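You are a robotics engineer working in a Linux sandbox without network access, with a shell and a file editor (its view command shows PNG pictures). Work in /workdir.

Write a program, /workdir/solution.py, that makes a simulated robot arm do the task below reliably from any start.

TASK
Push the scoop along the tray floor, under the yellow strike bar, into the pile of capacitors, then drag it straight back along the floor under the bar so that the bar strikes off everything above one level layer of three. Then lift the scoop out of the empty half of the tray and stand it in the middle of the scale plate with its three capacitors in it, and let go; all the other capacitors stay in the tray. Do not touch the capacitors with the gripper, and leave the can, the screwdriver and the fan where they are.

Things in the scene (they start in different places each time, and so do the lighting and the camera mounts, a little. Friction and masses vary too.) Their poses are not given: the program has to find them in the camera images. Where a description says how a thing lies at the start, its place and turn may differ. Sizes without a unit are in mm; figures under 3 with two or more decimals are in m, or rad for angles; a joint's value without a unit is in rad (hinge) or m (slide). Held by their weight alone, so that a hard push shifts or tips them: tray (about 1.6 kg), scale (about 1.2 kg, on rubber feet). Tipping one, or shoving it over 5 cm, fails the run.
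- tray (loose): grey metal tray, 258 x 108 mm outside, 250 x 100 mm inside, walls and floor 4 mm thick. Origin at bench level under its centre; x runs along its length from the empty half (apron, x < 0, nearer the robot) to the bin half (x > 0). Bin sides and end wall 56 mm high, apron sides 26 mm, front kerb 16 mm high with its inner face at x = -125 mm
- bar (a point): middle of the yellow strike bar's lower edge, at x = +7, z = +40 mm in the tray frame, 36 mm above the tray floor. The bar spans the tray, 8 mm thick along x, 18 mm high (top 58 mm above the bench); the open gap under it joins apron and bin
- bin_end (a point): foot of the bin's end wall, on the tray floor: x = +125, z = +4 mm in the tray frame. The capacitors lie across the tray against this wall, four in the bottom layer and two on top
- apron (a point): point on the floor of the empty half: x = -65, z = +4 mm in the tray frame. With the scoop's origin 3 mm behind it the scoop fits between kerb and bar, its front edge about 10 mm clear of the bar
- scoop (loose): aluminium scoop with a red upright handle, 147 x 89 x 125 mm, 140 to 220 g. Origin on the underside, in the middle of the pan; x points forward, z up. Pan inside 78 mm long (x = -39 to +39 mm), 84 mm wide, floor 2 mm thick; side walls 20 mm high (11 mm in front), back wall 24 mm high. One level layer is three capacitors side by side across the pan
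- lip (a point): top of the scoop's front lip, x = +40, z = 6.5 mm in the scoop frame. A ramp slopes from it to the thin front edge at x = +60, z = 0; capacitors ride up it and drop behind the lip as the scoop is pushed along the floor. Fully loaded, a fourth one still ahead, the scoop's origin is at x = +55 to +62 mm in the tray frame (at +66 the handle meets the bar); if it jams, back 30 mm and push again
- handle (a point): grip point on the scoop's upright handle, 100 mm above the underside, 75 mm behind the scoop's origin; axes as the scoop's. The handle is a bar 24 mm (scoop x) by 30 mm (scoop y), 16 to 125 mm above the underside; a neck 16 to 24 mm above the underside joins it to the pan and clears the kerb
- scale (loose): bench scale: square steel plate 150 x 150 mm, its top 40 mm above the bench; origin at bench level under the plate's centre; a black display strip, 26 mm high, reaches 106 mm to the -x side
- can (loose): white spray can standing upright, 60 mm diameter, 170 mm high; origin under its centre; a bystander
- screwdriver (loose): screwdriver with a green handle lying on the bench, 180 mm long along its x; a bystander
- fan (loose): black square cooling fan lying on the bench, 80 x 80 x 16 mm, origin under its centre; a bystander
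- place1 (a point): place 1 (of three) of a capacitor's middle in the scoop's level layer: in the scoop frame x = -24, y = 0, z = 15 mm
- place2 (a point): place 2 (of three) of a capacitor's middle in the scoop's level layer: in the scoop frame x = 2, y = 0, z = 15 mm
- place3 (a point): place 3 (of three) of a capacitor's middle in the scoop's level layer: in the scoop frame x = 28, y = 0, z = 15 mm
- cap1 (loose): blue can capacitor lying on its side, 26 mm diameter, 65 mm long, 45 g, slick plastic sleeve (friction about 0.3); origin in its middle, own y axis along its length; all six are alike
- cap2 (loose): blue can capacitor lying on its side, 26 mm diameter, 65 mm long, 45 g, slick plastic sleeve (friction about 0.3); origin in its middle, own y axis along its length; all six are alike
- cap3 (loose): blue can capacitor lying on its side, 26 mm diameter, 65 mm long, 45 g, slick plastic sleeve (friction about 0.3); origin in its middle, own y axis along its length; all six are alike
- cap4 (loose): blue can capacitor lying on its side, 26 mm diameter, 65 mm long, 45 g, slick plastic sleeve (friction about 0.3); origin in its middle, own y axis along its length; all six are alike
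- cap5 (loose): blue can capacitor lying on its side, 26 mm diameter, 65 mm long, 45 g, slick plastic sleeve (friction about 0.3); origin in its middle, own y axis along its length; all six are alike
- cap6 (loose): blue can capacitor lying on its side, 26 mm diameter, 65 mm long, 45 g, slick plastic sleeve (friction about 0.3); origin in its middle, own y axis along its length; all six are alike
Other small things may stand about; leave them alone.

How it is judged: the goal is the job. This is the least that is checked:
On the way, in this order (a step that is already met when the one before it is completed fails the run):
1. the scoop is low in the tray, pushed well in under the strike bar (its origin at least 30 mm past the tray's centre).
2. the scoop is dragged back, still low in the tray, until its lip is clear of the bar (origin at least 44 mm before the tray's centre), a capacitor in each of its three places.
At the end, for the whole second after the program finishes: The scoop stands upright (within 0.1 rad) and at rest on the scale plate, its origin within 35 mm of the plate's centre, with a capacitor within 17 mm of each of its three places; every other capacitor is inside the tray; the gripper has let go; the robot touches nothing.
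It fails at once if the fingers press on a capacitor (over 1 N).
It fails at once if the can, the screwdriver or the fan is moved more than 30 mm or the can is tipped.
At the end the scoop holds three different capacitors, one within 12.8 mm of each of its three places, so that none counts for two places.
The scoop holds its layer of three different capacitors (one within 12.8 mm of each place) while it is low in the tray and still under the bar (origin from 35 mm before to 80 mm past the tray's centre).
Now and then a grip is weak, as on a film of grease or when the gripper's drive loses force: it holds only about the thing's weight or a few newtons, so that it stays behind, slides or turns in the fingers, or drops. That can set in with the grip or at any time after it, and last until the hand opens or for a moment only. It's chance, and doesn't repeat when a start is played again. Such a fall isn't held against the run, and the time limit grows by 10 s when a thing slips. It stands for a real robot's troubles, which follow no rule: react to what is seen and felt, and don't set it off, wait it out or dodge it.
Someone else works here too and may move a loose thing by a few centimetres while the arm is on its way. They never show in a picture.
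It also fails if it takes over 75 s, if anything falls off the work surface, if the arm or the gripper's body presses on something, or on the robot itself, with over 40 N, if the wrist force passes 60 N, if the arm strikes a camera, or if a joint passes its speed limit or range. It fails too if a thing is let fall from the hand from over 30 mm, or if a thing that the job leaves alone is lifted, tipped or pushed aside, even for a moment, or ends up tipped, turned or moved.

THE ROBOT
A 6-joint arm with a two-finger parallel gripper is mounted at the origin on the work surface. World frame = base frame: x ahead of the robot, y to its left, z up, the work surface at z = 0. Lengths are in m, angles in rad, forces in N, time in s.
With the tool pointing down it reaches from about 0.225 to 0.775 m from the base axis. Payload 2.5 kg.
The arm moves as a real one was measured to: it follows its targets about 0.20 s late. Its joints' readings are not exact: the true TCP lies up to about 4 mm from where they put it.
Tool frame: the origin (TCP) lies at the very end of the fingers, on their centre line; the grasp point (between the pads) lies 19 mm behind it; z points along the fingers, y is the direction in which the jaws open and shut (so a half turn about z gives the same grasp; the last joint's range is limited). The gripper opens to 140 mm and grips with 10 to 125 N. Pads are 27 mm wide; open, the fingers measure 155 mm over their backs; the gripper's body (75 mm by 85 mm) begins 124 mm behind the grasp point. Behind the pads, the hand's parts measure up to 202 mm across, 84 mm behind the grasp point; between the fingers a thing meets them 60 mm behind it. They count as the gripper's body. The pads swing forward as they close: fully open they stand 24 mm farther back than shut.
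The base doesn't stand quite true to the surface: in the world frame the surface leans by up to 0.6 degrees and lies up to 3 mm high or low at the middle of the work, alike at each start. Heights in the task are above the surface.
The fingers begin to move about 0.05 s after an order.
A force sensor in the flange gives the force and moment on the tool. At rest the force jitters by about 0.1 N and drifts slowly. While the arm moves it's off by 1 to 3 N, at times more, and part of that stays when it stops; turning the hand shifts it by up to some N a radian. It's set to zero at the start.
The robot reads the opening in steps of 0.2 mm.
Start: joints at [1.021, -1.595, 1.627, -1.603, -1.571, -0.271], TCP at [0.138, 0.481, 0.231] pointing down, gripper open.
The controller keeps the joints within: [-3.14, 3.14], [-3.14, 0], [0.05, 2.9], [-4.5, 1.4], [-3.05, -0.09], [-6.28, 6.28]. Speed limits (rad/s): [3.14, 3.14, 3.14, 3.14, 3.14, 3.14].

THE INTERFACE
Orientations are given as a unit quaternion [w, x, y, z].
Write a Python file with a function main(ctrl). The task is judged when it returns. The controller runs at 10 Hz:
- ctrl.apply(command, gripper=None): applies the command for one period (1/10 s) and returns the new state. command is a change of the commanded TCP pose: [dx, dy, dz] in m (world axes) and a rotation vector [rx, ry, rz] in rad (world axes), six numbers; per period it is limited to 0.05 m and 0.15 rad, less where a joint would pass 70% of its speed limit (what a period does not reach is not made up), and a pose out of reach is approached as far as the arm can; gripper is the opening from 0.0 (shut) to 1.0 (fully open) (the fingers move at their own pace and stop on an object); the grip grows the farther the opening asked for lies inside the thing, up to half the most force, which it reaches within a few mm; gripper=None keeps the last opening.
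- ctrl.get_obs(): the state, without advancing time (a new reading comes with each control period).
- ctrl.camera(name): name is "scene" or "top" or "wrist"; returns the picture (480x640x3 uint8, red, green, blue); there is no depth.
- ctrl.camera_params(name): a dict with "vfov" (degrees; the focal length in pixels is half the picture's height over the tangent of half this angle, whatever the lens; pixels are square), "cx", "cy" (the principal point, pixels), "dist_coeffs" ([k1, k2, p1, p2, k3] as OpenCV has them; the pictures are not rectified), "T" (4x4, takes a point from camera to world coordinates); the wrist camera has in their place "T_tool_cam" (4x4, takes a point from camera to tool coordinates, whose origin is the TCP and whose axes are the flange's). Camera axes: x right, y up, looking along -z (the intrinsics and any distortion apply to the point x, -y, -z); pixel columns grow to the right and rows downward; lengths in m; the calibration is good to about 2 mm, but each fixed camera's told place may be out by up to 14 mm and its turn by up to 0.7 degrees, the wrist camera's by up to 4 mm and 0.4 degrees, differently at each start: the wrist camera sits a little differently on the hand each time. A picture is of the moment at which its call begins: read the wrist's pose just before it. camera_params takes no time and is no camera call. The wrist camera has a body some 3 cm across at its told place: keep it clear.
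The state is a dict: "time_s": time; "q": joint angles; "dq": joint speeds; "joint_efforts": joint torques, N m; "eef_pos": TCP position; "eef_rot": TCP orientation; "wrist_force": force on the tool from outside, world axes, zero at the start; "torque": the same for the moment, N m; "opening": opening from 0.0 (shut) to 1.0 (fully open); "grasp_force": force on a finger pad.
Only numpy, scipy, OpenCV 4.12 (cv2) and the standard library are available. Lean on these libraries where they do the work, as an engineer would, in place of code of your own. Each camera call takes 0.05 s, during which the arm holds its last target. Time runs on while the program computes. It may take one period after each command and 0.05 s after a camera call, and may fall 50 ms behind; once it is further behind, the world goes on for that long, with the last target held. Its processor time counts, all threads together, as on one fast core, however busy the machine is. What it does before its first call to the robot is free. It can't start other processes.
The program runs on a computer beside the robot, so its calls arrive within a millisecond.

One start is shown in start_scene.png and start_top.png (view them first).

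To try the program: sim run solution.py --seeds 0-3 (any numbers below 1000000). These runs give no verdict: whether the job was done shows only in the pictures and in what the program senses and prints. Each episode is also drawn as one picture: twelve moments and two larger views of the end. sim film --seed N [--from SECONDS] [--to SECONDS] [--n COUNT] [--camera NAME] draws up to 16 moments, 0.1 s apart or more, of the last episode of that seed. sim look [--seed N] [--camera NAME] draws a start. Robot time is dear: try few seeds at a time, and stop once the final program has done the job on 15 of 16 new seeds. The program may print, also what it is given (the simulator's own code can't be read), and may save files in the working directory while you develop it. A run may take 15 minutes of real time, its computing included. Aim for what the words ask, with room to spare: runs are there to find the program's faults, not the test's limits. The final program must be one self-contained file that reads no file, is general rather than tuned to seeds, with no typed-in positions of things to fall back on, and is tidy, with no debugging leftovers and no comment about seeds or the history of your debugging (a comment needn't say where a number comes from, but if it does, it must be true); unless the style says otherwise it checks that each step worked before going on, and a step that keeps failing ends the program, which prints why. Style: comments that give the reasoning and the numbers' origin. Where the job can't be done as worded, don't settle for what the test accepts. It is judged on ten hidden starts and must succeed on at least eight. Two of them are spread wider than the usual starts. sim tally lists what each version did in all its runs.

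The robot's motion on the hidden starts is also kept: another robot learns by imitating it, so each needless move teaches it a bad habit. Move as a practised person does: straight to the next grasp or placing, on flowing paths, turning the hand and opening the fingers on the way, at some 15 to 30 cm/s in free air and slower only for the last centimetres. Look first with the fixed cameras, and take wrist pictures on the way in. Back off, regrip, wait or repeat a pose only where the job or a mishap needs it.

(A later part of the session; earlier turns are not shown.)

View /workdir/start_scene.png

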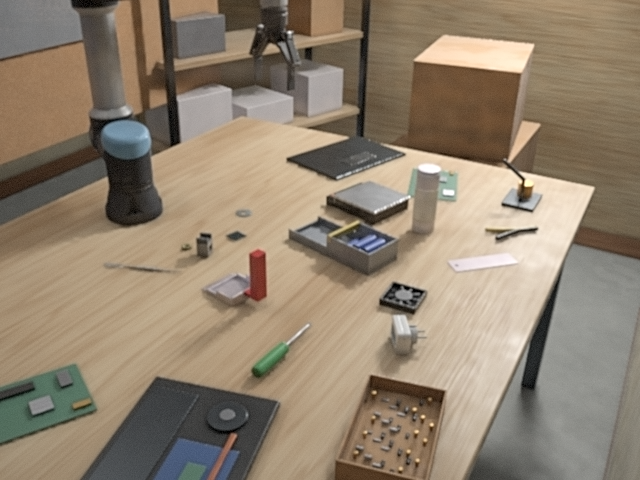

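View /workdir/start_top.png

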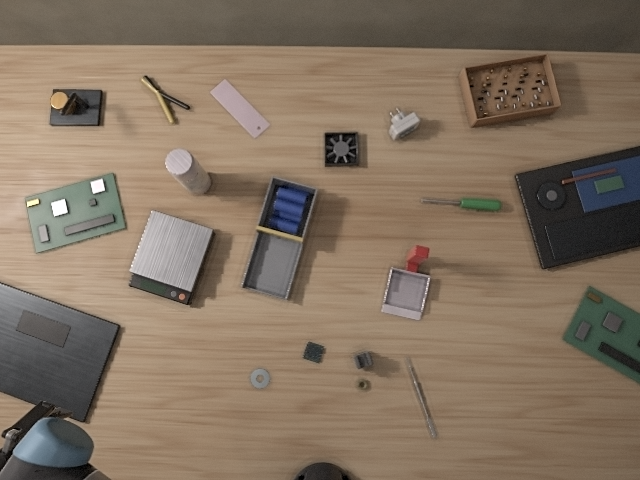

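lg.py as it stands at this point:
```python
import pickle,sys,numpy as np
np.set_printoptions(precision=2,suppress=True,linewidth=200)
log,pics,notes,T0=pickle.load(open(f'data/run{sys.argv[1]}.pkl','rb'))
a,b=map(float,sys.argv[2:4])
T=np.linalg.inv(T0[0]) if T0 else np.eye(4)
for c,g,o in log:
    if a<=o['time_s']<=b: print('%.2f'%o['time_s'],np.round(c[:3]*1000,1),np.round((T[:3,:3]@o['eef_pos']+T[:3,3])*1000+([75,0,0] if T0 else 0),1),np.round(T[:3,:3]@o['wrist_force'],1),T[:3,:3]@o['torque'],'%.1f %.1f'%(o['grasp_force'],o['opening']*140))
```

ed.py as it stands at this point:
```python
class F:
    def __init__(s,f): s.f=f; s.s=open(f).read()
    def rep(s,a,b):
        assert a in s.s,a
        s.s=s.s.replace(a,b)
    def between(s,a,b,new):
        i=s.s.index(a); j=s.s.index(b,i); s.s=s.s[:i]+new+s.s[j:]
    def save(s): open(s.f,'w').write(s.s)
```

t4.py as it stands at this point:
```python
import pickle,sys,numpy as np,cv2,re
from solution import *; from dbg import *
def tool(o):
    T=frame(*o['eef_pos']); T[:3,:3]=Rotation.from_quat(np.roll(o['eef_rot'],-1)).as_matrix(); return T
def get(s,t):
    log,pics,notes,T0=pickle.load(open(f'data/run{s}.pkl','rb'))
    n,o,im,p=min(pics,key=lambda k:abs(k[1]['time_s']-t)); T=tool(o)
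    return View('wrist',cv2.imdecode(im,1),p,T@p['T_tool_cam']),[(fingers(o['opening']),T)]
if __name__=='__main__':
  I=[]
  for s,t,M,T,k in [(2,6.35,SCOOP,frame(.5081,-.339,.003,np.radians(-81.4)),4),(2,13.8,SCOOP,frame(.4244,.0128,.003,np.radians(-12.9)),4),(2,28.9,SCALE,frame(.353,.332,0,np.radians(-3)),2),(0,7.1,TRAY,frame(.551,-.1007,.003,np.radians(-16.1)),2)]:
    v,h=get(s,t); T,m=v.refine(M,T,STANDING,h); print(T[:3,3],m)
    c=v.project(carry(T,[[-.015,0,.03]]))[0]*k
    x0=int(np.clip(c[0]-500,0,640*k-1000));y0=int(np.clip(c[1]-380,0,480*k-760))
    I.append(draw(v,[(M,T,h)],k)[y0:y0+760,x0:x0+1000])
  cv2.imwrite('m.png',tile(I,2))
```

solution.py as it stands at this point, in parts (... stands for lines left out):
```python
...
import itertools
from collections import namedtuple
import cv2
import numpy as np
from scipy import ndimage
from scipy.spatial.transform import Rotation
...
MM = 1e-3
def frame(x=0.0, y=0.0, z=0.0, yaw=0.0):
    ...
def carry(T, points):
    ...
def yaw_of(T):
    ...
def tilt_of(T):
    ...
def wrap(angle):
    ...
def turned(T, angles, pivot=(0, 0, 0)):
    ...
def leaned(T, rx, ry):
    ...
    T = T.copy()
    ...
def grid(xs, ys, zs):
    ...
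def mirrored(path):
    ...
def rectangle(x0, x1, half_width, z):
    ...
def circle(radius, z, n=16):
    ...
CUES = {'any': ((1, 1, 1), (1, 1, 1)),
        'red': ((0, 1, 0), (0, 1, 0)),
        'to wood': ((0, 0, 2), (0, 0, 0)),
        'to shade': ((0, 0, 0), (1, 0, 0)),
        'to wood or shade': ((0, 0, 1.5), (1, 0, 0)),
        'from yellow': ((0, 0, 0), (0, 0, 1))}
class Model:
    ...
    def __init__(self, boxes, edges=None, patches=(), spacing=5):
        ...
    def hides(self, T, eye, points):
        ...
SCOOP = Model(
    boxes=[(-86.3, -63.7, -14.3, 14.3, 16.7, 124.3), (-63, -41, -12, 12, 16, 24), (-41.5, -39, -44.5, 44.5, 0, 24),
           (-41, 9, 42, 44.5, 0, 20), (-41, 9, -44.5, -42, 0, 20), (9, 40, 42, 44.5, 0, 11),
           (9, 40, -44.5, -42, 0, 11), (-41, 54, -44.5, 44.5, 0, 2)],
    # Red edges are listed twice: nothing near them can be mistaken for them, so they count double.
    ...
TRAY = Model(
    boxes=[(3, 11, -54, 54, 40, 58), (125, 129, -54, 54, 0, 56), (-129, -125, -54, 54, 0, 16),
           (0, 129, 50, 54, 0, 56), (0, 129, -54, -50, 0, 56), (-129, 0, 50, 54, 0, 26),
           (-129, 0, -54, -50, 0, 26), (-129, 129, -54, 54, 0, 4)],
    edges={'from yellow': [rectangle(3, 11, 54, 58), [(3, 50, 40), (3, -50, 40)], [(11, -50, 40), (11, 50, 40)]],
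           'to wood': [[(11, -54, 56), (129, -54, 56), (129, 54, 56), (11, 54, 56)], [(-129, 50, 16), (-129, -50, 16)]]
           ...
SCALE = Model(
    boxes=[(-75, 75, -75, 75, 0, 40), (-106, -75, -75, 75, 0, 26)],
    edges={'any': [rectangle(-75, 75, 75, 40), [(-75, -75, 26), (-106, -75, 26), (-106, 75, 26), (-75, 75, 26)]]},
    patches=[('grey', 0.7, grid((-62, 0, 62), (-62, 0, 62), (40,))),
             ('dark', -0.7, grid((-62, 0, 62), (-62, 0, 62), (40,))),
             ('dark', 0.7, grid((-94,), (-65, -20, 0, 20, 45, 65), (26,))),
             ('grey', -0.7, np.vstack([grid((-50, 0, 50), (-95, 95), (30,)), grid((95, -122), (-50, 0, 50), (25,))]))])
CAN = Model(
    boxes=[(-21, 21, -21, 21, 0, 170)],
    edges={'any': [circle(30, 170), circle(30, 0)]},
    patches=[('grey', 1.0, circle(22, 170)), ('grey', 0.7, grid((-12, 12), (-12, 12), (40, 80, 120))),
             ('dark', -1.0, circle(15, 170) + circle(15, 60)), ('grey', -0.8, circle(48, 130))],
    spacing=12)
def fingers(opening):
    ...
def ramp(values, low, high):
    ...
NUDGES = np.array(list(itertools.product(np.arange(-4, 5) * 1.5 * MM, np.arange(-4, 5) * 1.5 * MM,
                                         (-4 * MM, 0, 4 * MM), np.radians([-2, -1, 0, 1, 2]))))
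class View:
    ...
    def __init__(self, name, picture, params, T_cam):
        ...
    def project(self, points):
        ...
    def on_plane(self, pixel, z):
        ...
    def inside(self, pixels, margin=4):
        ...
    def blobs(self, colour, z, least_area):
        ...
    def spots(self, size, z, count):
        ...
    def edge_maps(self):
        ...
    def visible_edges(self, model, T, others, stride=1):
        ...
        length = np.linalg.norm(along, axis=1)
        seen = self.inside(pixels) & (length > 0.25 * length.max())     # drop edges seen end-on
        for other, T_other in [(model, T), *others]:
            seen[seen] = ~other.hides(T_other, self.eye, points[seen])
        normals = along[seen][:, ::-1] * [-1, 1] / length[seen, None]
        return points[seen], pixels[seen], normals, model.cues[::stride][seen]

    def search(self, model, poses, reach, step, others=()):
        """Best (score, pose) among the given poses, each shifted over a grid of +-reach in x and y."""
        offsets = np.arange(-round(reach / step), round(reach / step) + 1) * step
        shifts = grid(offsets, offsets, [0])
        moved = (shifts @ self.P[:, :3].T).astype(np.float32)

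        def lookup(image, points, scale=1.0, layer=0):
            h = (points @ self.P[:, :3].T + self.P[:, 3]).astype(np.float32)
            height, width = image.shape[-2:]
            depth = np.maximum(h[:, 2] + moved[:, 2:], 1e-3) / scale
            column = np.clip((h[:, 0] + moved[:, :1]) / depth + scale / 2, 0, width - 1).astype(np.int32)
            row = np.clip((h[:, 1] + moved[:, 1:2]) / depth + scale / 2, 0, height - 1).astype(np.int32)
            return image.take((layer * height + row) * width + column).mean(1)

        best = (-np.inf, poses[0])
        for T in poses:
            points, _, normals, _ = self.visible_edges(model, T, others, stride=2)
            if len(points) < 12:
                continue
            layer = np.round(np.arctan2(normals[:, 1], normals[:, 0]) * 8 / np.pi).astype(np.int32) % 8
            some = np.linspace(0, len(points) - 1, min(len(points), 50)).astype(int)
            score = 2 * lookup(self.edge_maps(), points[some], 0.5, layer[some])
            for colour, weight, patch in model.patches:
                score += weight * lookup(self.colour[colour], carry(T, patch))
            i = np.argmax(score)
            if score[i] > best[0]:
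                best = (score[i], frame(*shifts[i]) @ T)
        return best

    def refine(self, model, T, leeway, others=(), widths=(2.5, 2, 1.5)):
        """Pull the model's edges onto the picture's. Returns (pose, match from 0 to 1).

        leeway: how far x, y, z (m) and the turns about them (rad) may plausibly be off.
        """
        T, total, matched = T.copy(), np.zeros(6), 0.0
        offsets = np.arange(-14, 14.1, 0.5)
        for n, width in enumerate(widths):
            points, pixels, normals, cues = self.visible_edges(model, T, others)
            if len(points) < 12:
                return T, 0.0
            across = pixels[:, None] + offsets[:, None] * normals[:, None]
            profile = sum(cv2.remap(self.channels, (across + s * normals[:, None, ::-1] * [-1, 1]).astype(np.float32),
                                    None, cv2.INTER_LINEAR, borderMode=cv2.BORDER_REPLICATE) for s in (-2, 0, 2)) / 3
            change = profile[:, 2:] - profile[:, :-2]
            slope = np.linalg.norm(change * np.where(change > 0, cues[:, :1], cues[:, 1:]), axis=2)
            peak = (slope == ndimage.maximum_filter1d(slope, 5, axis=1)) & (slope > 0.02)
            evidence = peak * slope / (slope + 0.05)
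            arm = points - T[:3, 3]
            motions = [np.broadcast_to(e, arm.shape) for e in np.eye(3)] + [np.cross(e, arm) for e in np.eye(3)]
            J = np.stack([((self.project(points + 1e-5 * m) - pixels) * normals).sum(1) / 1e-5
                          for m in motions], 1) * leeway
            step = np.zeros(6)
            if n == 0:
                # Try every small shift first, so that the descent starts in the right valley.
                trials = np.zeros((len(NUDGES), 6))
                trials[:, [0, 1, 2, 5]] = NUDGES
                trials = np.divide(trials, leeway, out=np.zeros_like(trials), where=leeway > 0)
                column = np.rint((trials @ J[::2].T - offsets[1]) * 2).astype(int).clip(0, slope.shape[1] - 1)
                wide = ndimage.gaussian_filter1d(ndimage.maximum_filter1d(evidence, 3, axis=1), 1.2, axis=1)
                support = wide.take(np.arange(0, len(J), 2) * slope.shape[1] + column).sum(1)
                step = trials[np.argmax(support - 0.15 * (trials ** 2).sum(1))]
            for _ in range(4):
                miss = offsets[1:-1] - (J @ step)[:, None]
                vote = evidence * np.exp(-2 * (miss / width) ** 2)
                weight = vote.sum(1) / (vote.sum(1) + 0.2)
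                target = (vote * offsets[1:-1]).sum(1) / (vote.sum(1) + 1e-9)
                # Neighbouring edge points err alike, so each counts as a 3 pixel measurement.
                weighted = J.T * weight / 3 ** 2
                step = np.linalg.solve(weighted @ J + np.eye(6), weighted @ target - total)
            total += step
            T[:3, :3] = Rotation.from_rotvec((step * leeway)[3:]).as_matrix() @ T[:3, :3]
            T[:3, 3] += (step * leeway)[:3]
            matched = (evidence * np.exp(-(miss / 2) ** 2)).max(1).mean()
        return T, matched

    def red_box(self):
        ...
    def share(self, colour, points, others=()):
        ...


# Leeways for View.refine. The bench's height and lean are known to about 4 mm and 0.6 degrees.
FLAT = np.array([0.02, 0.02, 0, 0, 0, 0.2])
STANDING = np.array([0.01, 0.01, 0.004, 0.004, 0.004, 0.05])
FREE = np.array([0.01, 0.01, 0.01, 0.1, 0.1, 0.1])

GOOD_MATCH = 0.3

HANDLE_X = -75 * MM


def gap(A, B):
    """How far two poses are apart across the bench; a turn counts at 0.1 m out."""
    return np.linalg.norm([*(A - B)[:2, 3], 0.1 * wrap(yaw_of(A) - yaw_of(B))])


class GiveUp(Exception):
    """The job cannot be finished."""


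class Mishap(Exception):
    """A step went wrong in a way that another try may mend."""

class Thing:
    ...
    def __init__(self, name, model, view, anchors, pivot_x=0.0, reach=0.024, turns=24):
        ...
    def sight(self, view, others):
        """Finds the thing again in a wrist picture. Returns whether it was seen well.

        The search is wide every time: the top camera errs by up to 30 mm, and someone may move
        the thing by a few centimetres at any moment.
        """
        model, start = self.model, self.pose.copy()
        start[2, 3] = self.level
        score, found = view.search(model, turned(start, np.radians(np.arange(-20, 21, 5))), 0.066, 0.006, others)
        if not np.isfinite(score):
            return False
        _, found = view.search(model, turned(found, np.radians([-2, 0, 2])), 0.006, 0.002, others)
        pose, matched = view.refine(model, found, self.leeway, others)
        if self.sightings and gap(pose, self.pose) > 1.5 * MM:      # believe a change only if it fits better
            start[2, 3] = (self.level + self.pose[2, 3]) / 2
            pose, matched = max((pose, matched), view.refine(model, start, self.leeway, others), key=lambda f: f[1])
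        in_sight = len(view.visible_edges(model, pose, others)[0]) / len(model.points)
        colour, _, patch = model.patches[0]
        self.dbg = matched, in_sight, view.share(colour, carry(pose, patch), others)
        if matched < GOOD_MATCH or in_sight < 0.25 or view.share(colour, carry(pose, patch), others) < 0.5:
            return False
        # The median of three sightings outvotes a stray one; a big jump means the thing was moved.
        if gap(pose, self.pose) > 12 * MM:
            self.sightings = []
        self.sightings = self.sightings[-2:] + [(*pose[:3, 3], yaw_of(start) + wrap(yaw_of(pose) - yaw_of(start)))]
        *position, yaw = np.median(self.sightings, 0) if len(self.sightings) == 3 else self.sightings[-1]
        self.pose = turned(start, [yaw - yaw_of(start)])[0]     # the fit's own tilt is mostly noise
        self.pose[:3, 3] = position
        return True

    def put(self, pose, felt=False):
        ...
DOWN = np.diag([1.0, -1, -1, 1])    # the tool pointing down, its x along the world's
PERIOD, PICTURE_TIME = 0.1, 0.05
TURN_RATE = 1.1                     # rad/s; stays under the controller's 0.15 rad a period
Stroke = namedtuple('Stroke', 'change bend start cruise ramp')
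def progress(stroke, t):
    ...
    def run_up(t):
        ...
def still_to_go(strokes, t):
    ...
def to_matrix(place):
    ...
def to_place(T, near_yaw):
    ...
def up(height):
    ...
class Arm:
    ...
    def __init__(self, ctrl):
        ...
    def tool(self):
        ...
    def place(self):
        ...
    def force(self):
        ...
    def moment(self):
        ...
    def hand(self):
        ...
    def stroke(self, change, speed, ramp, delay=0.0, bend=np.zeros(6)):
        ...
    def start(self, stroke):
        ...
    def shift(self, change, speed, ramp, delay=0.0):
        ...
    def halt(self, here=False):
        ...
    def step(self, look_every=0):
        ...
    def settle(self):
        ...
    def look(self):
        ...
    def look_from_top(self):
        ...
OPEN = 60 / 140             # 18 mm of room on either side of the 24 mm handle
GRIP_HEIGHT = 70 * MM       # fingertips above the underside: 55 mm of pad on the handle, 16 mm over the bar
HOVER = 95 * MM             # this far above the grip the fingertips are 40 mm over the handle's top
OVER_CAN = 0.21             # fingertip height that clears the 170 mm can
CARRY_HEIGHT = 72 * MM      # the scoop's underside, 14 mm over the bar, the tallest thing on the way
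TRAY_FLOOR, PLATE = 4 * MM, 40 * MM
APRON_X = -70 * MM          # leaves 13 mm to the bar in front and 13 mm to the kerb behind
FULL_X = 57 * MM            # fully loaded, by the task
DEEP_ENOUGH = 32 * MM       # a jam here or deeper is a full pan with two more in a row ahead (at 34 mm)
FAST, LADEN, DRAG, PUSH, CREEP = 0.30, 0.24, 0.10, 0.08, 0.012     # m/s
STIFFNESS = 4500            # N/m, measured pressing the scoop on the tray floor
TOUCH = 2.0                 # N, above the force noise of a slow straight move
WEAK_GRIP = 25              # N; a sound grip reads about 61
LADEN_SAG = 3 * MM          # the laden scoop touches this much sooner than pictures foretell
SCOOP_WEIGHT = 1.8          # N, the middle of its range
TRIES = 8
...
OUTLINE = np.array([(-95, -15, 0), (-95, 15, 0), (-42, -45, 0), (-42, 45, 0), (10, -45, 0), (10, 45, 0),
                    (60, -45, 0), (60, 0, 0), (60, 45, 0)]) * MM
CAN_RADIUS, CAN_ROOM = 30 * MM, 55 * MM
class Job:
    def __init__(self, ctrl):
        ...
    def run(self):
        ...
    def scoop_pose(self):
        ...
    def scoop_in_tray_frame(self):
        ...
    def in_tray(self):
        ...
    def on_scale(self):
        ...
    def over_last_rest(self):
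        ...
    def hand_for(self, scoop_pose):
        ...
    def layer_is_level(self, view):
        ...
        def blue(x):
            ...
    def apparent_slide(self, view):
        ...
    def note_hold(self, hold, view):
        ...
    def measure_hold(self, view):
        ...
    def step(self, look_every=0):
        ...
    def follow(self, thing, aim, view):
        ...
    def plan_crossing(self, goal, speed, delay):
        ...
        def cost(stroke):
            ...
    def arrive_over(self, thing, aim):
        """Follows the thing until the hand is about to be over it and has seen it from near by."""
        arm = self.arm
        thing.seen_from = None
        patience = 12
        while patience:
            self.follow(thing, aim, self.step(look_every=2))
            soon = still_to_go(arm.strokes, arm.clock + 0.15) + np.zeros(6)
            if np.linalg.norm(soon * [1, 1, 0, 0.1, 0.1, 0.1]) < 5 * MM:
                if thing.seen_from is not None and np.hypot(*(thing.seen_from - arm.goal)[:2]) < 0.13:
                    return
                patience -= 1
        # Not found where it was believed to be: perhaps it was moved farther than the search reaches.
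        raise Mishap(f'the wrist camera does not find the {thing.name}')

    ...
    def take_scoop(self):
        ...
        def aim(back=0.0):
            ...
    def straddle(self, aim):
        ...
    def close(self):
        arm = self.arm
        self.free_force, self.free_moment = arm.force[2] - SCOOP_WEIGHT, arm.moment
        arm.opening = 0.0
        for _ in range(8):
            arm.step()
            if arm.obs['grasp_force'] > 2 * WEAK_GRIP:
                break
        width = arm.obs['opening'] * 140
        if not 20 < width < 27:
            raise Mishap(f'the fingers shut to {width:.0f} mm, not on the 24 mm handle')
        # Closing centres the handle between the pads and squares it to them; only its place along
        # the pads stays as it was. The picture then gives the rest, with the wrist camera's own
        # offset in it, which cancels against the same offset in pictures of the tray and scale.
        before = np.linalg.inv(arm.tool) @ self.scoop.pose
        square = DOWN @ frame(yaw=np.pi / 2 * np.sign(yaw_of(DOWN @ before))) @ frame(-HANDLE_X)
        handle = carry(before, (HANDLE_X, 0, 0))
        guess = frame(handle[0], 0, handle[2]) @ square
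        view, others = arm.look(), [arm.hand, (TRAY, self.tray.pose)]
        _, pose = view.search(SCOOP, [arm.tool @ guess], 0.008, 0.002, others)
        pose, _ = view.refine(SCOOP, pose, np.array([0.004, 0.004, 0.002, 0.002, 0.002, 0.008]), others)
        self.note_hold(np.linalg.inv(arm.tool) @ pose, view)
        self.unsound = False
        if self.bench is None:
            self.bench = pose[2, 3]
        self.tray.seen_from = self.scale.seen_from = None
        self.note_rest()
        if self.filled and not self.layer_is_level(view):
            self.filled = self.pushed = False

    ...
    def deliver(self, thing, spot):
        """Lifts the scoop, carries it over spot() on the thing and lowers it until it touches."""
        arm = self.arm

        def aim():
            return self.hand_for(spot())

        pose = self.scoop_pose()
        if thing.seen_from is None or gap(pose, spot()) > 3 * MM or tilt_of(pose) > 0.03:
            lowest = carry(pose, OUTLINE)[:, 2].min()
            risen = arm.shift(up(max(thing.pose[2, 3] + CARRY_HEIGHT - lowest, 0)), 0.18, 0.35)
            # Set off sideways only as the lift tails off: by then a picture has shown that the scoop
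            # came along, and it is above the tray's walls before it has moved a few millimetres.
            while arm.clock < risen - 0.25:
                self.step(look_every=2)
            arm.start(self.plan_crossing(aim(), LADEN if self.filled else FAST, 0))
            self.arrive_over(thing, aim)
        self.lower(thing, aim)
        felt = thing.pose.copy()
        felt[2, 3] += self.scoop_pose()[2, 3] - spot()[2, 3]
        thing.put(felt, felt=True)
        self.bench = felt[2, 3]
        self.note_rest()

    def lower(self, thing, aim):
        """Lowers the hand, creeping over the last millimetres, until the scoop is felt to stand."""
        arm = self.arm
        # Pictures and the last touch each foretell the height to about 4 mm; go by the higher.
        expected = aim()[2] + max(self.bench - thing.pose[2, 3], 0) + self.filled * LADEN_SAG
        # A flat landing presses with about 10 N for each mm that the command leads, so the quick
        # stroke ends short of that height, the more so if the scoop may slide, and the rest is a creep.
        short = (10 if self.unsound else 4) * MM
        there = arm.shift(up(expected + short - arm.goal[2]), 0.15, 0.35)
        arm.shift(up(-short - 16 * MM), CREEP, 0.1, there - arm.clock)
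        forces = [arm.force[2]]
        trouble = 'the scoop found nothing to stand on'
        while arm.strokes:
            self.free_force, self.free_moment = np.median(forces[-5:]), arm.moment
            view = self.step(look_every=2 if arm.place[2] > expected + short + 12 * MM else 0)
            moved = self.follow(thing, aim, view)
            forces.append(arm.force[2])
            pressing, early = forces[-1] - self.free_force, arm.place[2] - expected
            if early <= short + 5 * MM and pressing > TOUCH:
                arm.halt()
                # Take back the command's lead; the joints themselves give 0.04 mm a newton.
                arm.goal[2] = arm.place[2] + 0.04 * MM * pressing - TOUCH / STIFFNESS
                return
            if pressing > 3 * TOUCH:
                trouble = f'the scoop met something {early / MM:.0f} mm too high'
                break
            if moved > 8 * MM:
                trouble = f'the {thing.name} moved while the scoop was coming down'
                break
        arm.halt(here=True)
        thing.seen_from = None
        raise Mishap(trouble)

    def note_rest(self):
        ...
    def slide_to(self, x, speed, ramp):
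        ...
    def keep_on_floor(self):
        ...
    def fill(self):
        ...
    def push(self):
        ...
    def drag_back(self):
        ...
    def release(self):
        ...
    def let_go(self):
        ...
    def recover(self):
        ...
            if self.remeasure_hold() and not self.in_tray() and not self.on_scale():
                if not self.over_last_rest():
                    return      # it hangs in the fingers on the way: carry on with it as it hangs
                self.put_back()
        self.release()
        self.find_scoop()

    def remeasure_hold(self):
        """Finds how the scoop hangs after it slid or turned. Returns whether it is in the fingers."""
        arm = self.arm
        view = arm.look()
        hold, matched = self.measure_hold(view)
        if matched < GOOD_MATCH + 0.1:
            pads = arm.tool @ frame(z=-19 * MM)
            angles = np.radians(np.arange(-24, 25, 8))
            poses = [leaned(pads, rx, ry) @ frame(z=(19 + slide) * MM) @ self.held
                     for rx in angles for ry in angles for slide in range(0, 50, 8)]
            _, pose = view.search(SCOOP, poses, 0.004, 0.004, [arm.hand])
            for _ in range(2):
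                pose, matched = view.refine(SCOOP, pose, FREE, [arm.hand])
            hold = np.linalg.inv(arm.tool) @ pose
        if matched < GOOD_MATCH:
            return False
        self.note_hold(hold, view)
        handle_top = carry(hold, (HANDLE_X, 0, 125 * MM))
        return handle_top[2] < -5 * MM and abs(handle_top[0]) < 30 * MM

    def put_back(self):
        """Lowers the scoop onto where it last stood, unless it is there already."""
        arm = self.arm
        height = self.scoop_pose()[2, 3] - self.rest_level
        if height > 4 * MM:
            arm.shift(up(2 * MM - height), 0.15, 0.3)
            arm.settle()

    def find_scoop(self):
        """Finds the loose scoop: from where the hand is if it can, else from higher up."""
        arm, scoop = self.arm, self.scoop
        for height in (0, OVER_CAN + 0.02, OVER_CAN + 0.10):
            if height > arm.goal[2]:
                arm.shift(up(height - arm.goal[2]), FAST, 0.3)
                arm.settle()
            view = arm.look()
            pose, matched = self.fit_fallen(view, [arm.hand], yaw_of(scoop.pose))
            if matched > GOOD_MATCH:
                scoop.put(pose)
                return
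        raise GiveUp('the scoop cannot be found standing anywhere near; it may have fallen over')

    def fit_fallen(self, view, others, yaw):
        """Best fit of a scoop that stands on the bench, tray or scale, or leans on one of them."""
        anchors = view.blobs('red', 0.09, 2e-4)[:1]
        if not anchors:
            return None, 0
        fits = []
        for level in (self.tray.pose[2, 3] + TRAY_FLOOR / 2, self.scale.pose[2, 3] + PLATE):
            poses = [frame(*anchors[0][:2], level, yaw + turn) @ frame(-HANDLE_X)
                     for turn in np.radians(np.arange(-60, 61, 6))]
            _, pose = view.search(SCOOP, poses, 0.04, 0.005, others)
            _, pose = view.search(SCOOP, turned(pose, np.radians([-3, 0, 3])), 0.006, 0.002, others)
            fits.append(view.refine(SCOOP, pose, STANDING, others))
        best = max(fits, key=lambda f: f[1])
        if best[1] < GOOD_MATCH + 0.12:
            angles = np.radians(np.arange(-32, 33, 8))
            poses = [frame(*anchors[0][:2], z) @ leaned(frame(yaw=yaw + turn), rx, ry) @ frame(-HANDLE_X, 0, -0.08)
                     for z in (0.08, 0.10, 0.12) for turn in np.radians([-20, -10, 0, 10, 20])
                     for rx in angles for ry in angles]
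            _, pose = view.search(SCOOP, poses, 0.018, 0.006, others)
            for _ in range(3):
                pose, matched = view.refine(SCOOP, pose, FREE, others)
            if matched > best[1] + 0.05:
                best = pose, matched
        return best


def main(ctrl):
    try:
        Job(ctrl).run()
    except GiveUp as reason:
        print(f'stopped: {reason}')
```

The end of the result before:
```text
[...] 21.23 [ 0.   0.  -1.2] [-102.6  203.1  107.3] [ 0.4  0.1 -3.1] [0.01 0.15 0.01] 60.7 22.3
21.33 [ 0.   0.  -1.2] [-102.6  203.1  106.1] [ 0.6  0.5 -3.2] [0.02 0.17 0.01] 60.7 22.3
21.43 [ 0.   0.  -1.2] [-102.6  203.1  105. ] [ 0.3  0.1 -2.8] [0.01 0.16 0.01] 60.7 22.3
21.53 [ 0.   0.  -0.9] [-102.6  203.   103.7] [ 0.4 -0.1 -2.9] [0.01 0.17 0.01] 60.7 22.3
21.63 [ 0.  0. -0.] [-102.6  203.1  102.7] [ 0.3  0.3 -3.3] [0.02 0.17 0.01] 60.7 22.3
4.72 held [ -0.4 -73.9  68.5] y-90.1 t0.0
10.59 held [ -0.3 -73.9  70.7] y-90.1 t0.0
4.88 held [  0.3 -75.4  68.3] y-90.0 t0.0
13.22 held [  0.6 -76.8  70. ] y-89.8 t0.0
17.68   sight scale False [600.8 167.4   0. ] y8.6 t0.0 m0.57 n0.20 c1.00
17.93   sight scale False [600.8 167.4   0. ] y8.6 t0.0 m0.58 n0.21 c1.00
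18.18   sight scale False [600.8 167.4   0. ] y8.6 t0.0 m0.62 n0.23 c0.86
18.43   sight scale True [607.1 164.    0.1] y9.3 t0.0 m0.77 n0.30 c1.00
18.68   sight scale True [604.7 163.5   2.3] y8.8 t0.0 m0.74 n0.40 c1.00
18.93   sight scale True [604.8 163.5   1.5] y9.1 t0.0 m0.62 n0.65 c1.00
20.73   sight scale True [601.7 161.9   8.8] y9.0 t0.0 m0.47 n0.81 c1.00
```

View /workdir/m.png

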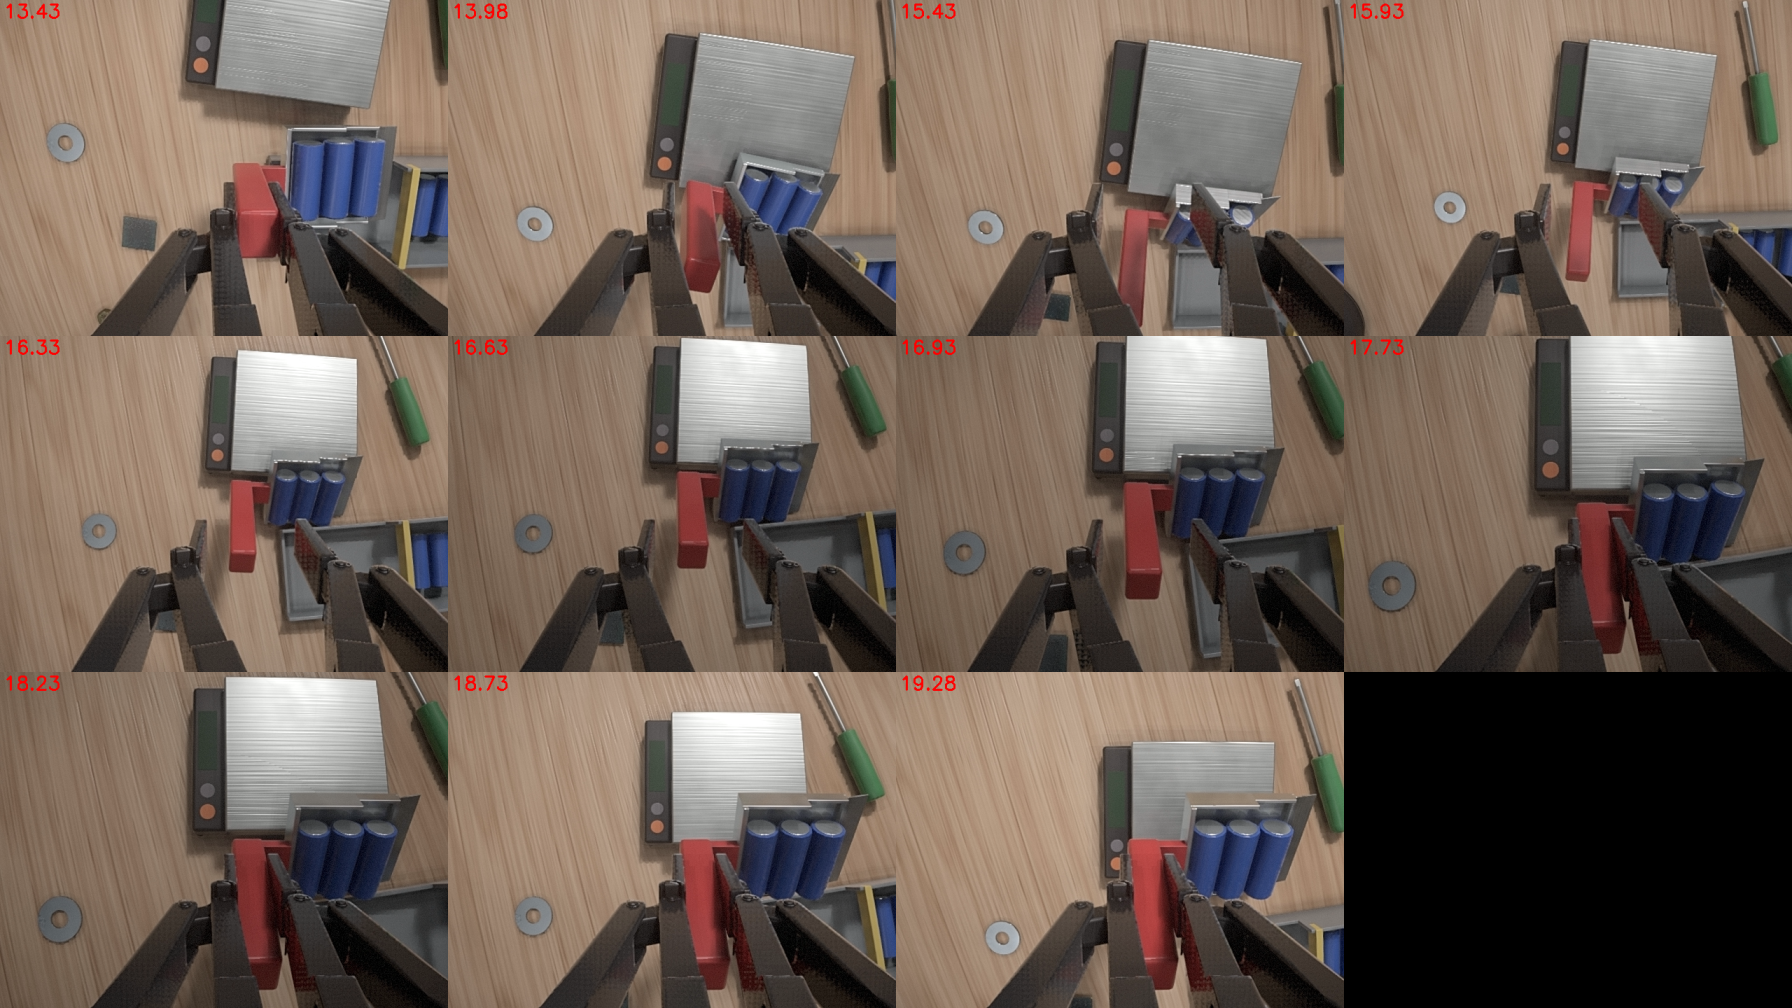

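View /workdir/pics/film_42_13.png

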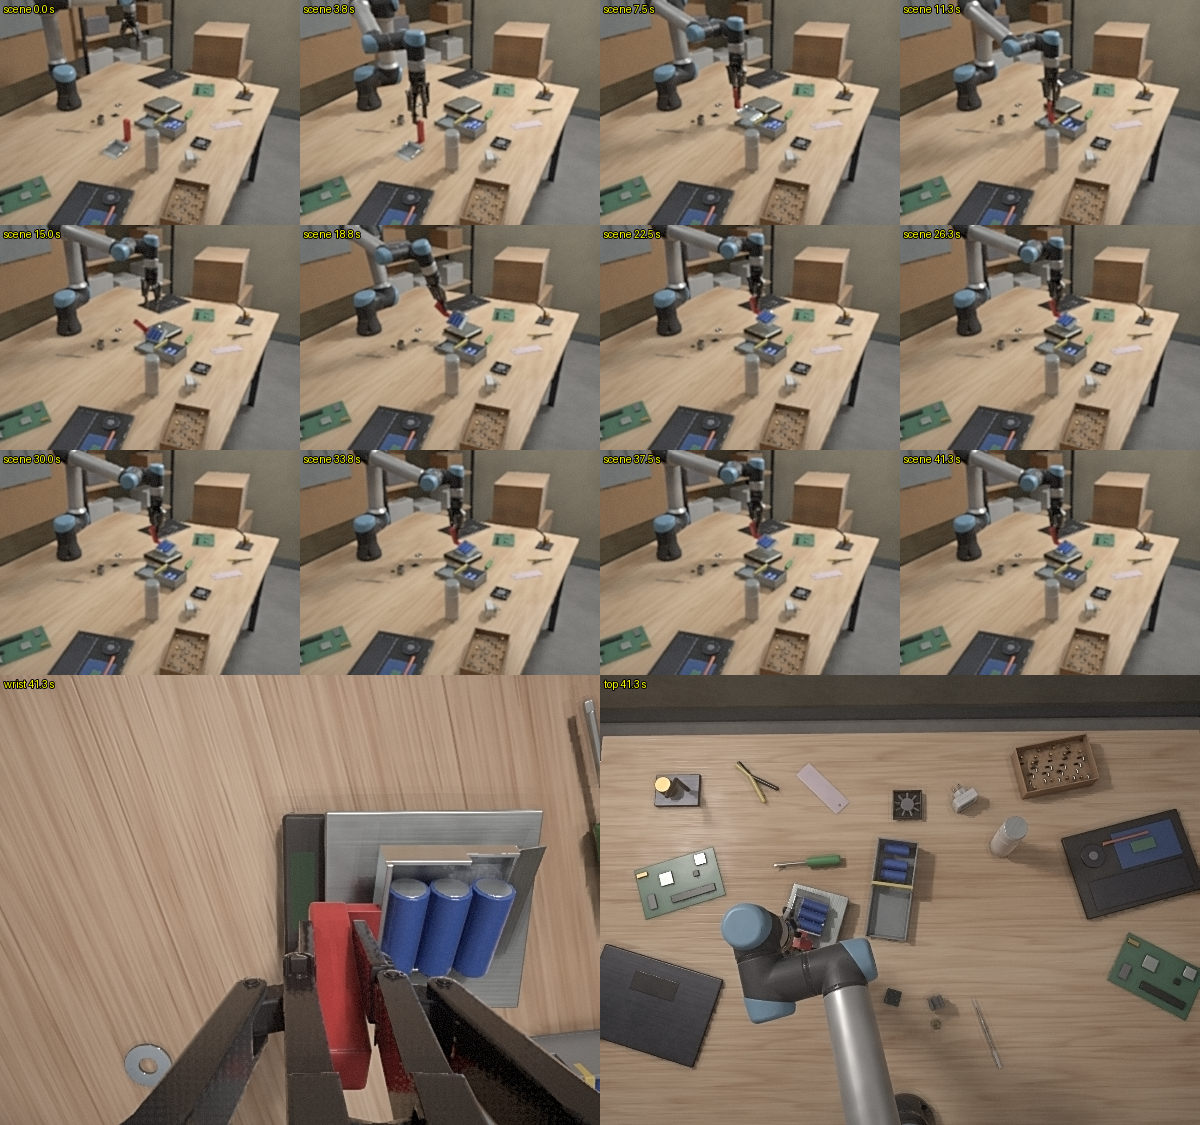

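```bash
cd /workdir; python3 lg.py 9 8.6 11 | cut -c1-120; cp data/run13.pkl data/run913.pkl; python3 - <<'E'
from ed import F
v=F('vision.py')
v.rep('''"""Best (score, pose) among the given poses, each shifted over a grid of +-reach in x and y."""''','''"""(score, pose) for each pose at its best shift within +-reach in x and y; the best first."""''')
v.rep("def search(self","def rank(self")
v.rep("        best = (-np.inf, poses[0])\n","        ranked = [(-np.inf, poses[0])]\n")
v.between("            if score[i] > best[0]:","    def refine(",'''            ranked.append((score[i], frame(*shifts[i]) @ T))
        return sorted(ranked, key=lambda entry: -entry[0])

    def search(self, model, poses, reach, step, others=()):
        return self.rank(model, poses, reach, step, others)[0]

''')
v.save()
c=F('control.py')
c.rep("        felt = thing.pose.copy()\n        felt[2, 3] += self.scoop_pose()[2, 3] - spot()[2, 3]\n        thing.put(felt, felt=True)\n        self.bench = felt[2, 3]\n",
"""        if not self.unsound:    # the touch tells the thing's height better than any picture
            felt = frame(z=self.scoop_pose()[2, 3] - spot()[2, 3]) @ thing.pose
            thing.put(felt, felt=True)
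            self.bench = felt[2, 3]
""")
c.between("    def remeasure_hold","    def put_back",'''    def remeasure_hold(self):
        """Finds how the scoop hangs after it slid or turned. Returns whether it is in the fingers."""
        view = self.arm.look()
        hold, matched = self.measure_hold(view)
        if matched < SURE_MATCH:
            hold, matched = max((hold, matched), self.search_hold(view, self.held), key=second)
        if matched < GOOD_MATCH:
            return False
        self.note_hold(hold, view)
        handle_top = carry(hold, (HANDLE_X, 0, 125 * MM))
        return handle_top[2] < -5 * MM

    def search_hold(self, view, hold):
        """Best (hold, match) among those reached from this one by turning and sliding between the pads."""
        tool, others = self.arm.tool, [self.arm.hand]
        pads = tool @ frame(z=-19 * MM)
        poses = [pads @ leaned(np.eye(4), pitch, roll) @ frame(z=(19 + slide) * MM) @ hold
                 for pitch in np.radians([-10, 0, 10]) for roll in np.radians(np.arange(-42, 43, 6))
                 for slide in range(-16, 50, 8)]
        pose, matched = best_free_fit(view, view.rank(SCOOP, poses, 0.012, 0.004, others), others)
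        return np.linalg.inv(tool) @ pose, matched

''')
c.between("    def find_scoop","\n\ndef main",'''    def find_scoop(self):
        """Finds the loose scoop: from where the hand is if that gives a sure fit, else from higher up."""
        arm = self.arm
        fits = []
        for height in (0, OVER_CAN + 0.02, OVER_CAN + 0.10):
            if height > arm.goal[2]:
                arm.shift(up(height - arm.goal[2]), FAST, 0.3)
                arm.settle()
            fits.append(self.fit_loose(arm.look(), [arm.hand]))
            pose, matched = max(fits, key=second)
            if matched > SURE_MATCH:
                break
        if matched < GOOD_MATCH or tilt_of(pose) > 1.1:
            raise GiveUp('the scoop cannot be found standing or leaning near by; it may have fallen over')
        self.scoop.put(pose)

    def fit_loose(self, view, others):
        """Best (pose, match) of a scoop that stands on the bench, tray or scale, or leans on them."""
        anchors = view.blobs('red', 0.09, 2e-4)
        if not anchors:
            return self.scoop.pose, 0.0
        red, yaw = view.project(anchors[0]), yaw_of(self.scoop.pose)
        bench = self.tray.pose[2, 3]

        def resting(attitude, level):
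            """The scoop so turned, its lowest corner at this level, its handle where the red is."""
            attitude[2, 3] = level - carry(attitude, OUTLINE[2:])[:, 2].min()
            handle = carry(attitude, (HANDLE_X, 0, 0.08))
            return frame(*(view.on_plane(red, handle[2]) - handle)) @ attitude

        fits = []
        for level in (bench + TRAY_FLOOR / 2, bench + PLATE):
            poses = [resting(frame(yaw=yaw + turn), level) for turn in np.radians(np.arange(-60, 61, 6))]
            _, pose = view.search(SCOOP, poses, 0.03, 0.005, others)
            _, pose = view.search(SCOOP, turned(pose, np.radians([-3, 0, 3])), 0.006, 0.002, others)
            fits.append(view.refine(SCOOP, pose, STANDING, others))
        upright = max(fits, key=second)
        if upright[1] > SURE_MATCH:
            return upright
        poses = [resting(frame(yaw=yaw + turn) @ leaned(np.eye(4), roll, pitch), bench + level)
                 for level in (0, 0.025) for turn in np.radians(np.arange(-30, 31, 10))
                 for roll in np.radians(np.arange(-56, 57, 8)) for pitch in np.radians(np.arange(-30, 31, 10))]
        leaning = best_free_fit(view, view.rank(SCOOP, poses, 0.018, 0.006, others), others)
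        return leaning if leaning[1] > upright[1] + 0.03 else upright
''')
c.rep("GOOD_MATCH = 0.3\n","""GOOD_MATCH, SURE_MATCH = 0.3, 0.52      # right fits read 0.45 to 0.7, near misses up to 0.5
""")
c.rep('''class GiveUp(''','''def second(pair):
    return pair[1]


def best_free_fit(view, ranked, others):
    """Best (pose, match) of the scoop reached from the leading guesses, with no tilt ruled out."""
    fits = []
    for _, pose in ranked[:8]:
        for _ in range(3):
            pose, matched = view.refine(SCOOP, pose, FREE, others, widths=(5, 3, 1.5))
        colour, _, patch = SCOOP.patches[0]
        fits.append((pose, matched * view.share(colour, carry(pose, patch), others)))
    return max(fits, key=second)


class GiveUp(''')
c.rep("key=lambda f: f[1]","key=second")
c.rep('''        pose, _ = view.refine(SCOOP, pose, np.array([0.004, 0.004, 0.002, 0.002, 0.002, 0.008]), others)
''','''        pose, matched = view.refine(SCOOP, pose, np.array([0.004, 0.004, 0.002, 0.002, 0.002, 0.008]), others)
        if tilt_of(pose) > 0.05 and matched < SURE_MATCH:       # it leaned, and may have turned in closing
            pose = arm.tool @ max((guess, matched), self.search_hold(view, guess), key=second)[0]
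''')
c.rep("        trouble = 'the scoop found nothing to stand on'\n","        trouble = None\n")
c.rep("        thing.seen_from = None\n        raise Mishap(trouble)","        thing.seen_from = None\n        self.unsound |= trouble is None     # then the scoop does not hang as it is believed to\n        raise Mishap(trouble or 'the scoop found nothing to stand on')")
c.save()
E
python3 -c "open('solution.py','w').write(open('vision.py').read().rstrip()+'\n\n'+open('control.py').read())"
cat > t5.py <<'E'
from t4 import *; import time,types
np.set_printoptions(precision=1,suppress=True)
log,pics,notes,T0=pickle.load(open('data/run913.pkl','rb'))
I=[]
for t in (14.43,15.43,15.93,16.33,16.93,17.73,19.28,25):
    v,h=get(913,t); st=min(pics,key=lambda k:abs(k[1]['time_s']-t))[1]['state']
    j=Job.__new__(Job); N=types.SimpleNamespace
    j.scoop=N(pose=frame(yaw=np.radians(-8))); j.tray=N(pose=st[2]); j.arm=N(tool=h[0][1],hand=h[0]); t0=time.process_time()
    if t<17: T,m=j.fit_loose(v,h)
    else:
        held=[p[1]['state'][0] for p in pics if p[1]['time_s']>18][0]
        G,m=j.search_hold(v,held); T=h[0][1]@G
    print(t,T[:3,3]*1e3,'%.1f %.1f m%.2f %.2fs'%(np.degrees(yaw_of(T)),np.degrees(tilt_of(T)),m,time.process_time()-t0))
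    I.append(draw(v,[(SCOOP,T,h)])[100:480,160:600])
cv2.imwrite('m.png',tile(I,4))
E
OMP_NUM_THREADS=1 python3 t5.py
```

View /workdir/m.png

```text
8.72 [ 0.2  0.1 -0.9] [-71.6  -0.1  95. ] [-6.8  1.8 -1.7] [-0.08  0.02  0.12] 62.2 22.1
8.82 [ 0.   0.  -1.2] [-71.4  -0.1  93.8] [-6.8  1.7 -1.9] [-0.07  0.02  0.11] 62.2 22.1
8.93 [ 0.   0.  -1.2] [-71.3  -0.1  92.7] [-6.7  1.5 -1.9] [-0.07  0.03  0.12] 62.2 22.1
9.03 [ 0.   0.  -1.2] [-71.3  -0.1  91.5] [-7.   1.6 -2.1] [-0.07  0.02  0.12] 62.2 22.1
9.12 [ 0.   0.  -1.2] [-71.2  -0.2  90.4] [-8.1  0.9  5.5] [0.08 0.27 0.15] 62.7 22.1
9.22 [0. 0. 0.] [-70.8  -0.7  90. ] [-10.8   2.9  22.1] [1.48 0.86 0.3 ] 64.0 22.1
9.32 [0. 0. 0.] [-70.6  -1.   89.8] [-11.9   4.3  28.3] [1.88 1.07 0.31] 64.5 22.1
9.43 [0. 0. 0.] [-70.8  -0.6  89. ] [-7.4  1.4 -0.6] [-0.01 -0.01  0.12] 0.0 32.0
9.53 [0. 0. 0.] [-71.2  -0.2  88.3] [-6.9  1.2  0.1] [-0.03 -0.06  0.11] 0.0 56.9
9.74 [-0.   0.  -0.8] [-71.1  -0.2  88.2] [-6.5  1.4  0.2] [-0.05 -0.07  0.12] 0.0 59.9
9.84 [-0.   0.1 -4.3] [-71.1  -0.2  87.6] [-7.   1.2  0.5] [-0.05 -0.07  0.12] 0.0 59.9
9.94 [-0.   0.2 -5.3] [-71.1  -0.2  85.3] [-7.   1.4  0.1] [-0.04 -0.06  0.12] 0.0 59.9
10.04 [-0.   0.1 -2.5] [-71.1  -0.1  81.6] [-7.3  1.6 -0.2] [-0.05 -0.05  0.12] 0.0 59.9
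10.14 [-0.   0.  -0.1] [-71.2   0.1  78.2] [-7.1  1.7 -0.2] [-0.03 -0.04  0.13] 0.0 59.9
10.24 [0. 0. 0.] [-71.2   0.2  76.4] [-6.7  1.5 -0.1] [-0.03 -0.05  0.11] 0.0 59.9
10.34 [0. 0. 0.] [-71.2   0.2  75.6] [-7.   1.6 -0.1] [-0.03 -0.05  0.11] 0.0 50.1
10.44 [0. 0. 0.] [-71.1   0.2  75.4] [-6.2  1.2 -0.5] [-0.13 -0.74  0.07] 1.5 25.1
10.54 [0. 0. 0.] [-70.9  -0.2  75.6] [-7.5  1.4  6.5] [ 0.1  -0.03  0.14] 61.6 22.9
10.69 [0.7 0.1 0. ] [-70.9  -0.1  75.5] [-8.8  1.5  5.7] [-0.01 -0.02  0.12] 62.6 22.9
10.79 [3.9 0.7 0.3] [-70.4  -0.1  75.5] [-8.7  1.5  3.8] [-0.07 -0.1   0.11] 37.6 23.3
10.89 [7.2 1.2 0.2] [-68.3  -0.1  75.5] [-8.3  1.5  2.9] [-0.04 -0.05  0.12] 35.6 23.3
10.99 [7.9 1.4 0.2] [-63.6  -0.1  75.7] [-7.8  1.7  1.5] [-0.04 -0.04  0.12] 35.6 23.3
14.43 [493.4  30.4  24.2] -10.1 53.7 m0.49 1.22s
15.43 [514.  122.7 -12.8] -10.3 14.2 m0.46 1.27s
15.93 [512.4 149.8  32.8] -14.1 44.1 m0.64 1.31s
16.33 [513.  147.1  29.7] -13.5 42.4 m0.64 1.27s
16.93 [512.1 146.6  30.9] -13.3 42.3 m0.62 1.23s
17.73 [518.8 141.4   8. ] -14.8 29.2 m0.46 0.47s
19.28 [523.5 206.8  91.9] -13.8 16.9 m0.43 0.47s
25 [522.4 229.2  22. ] -13.4 1.4 m0.45 0.44s
```

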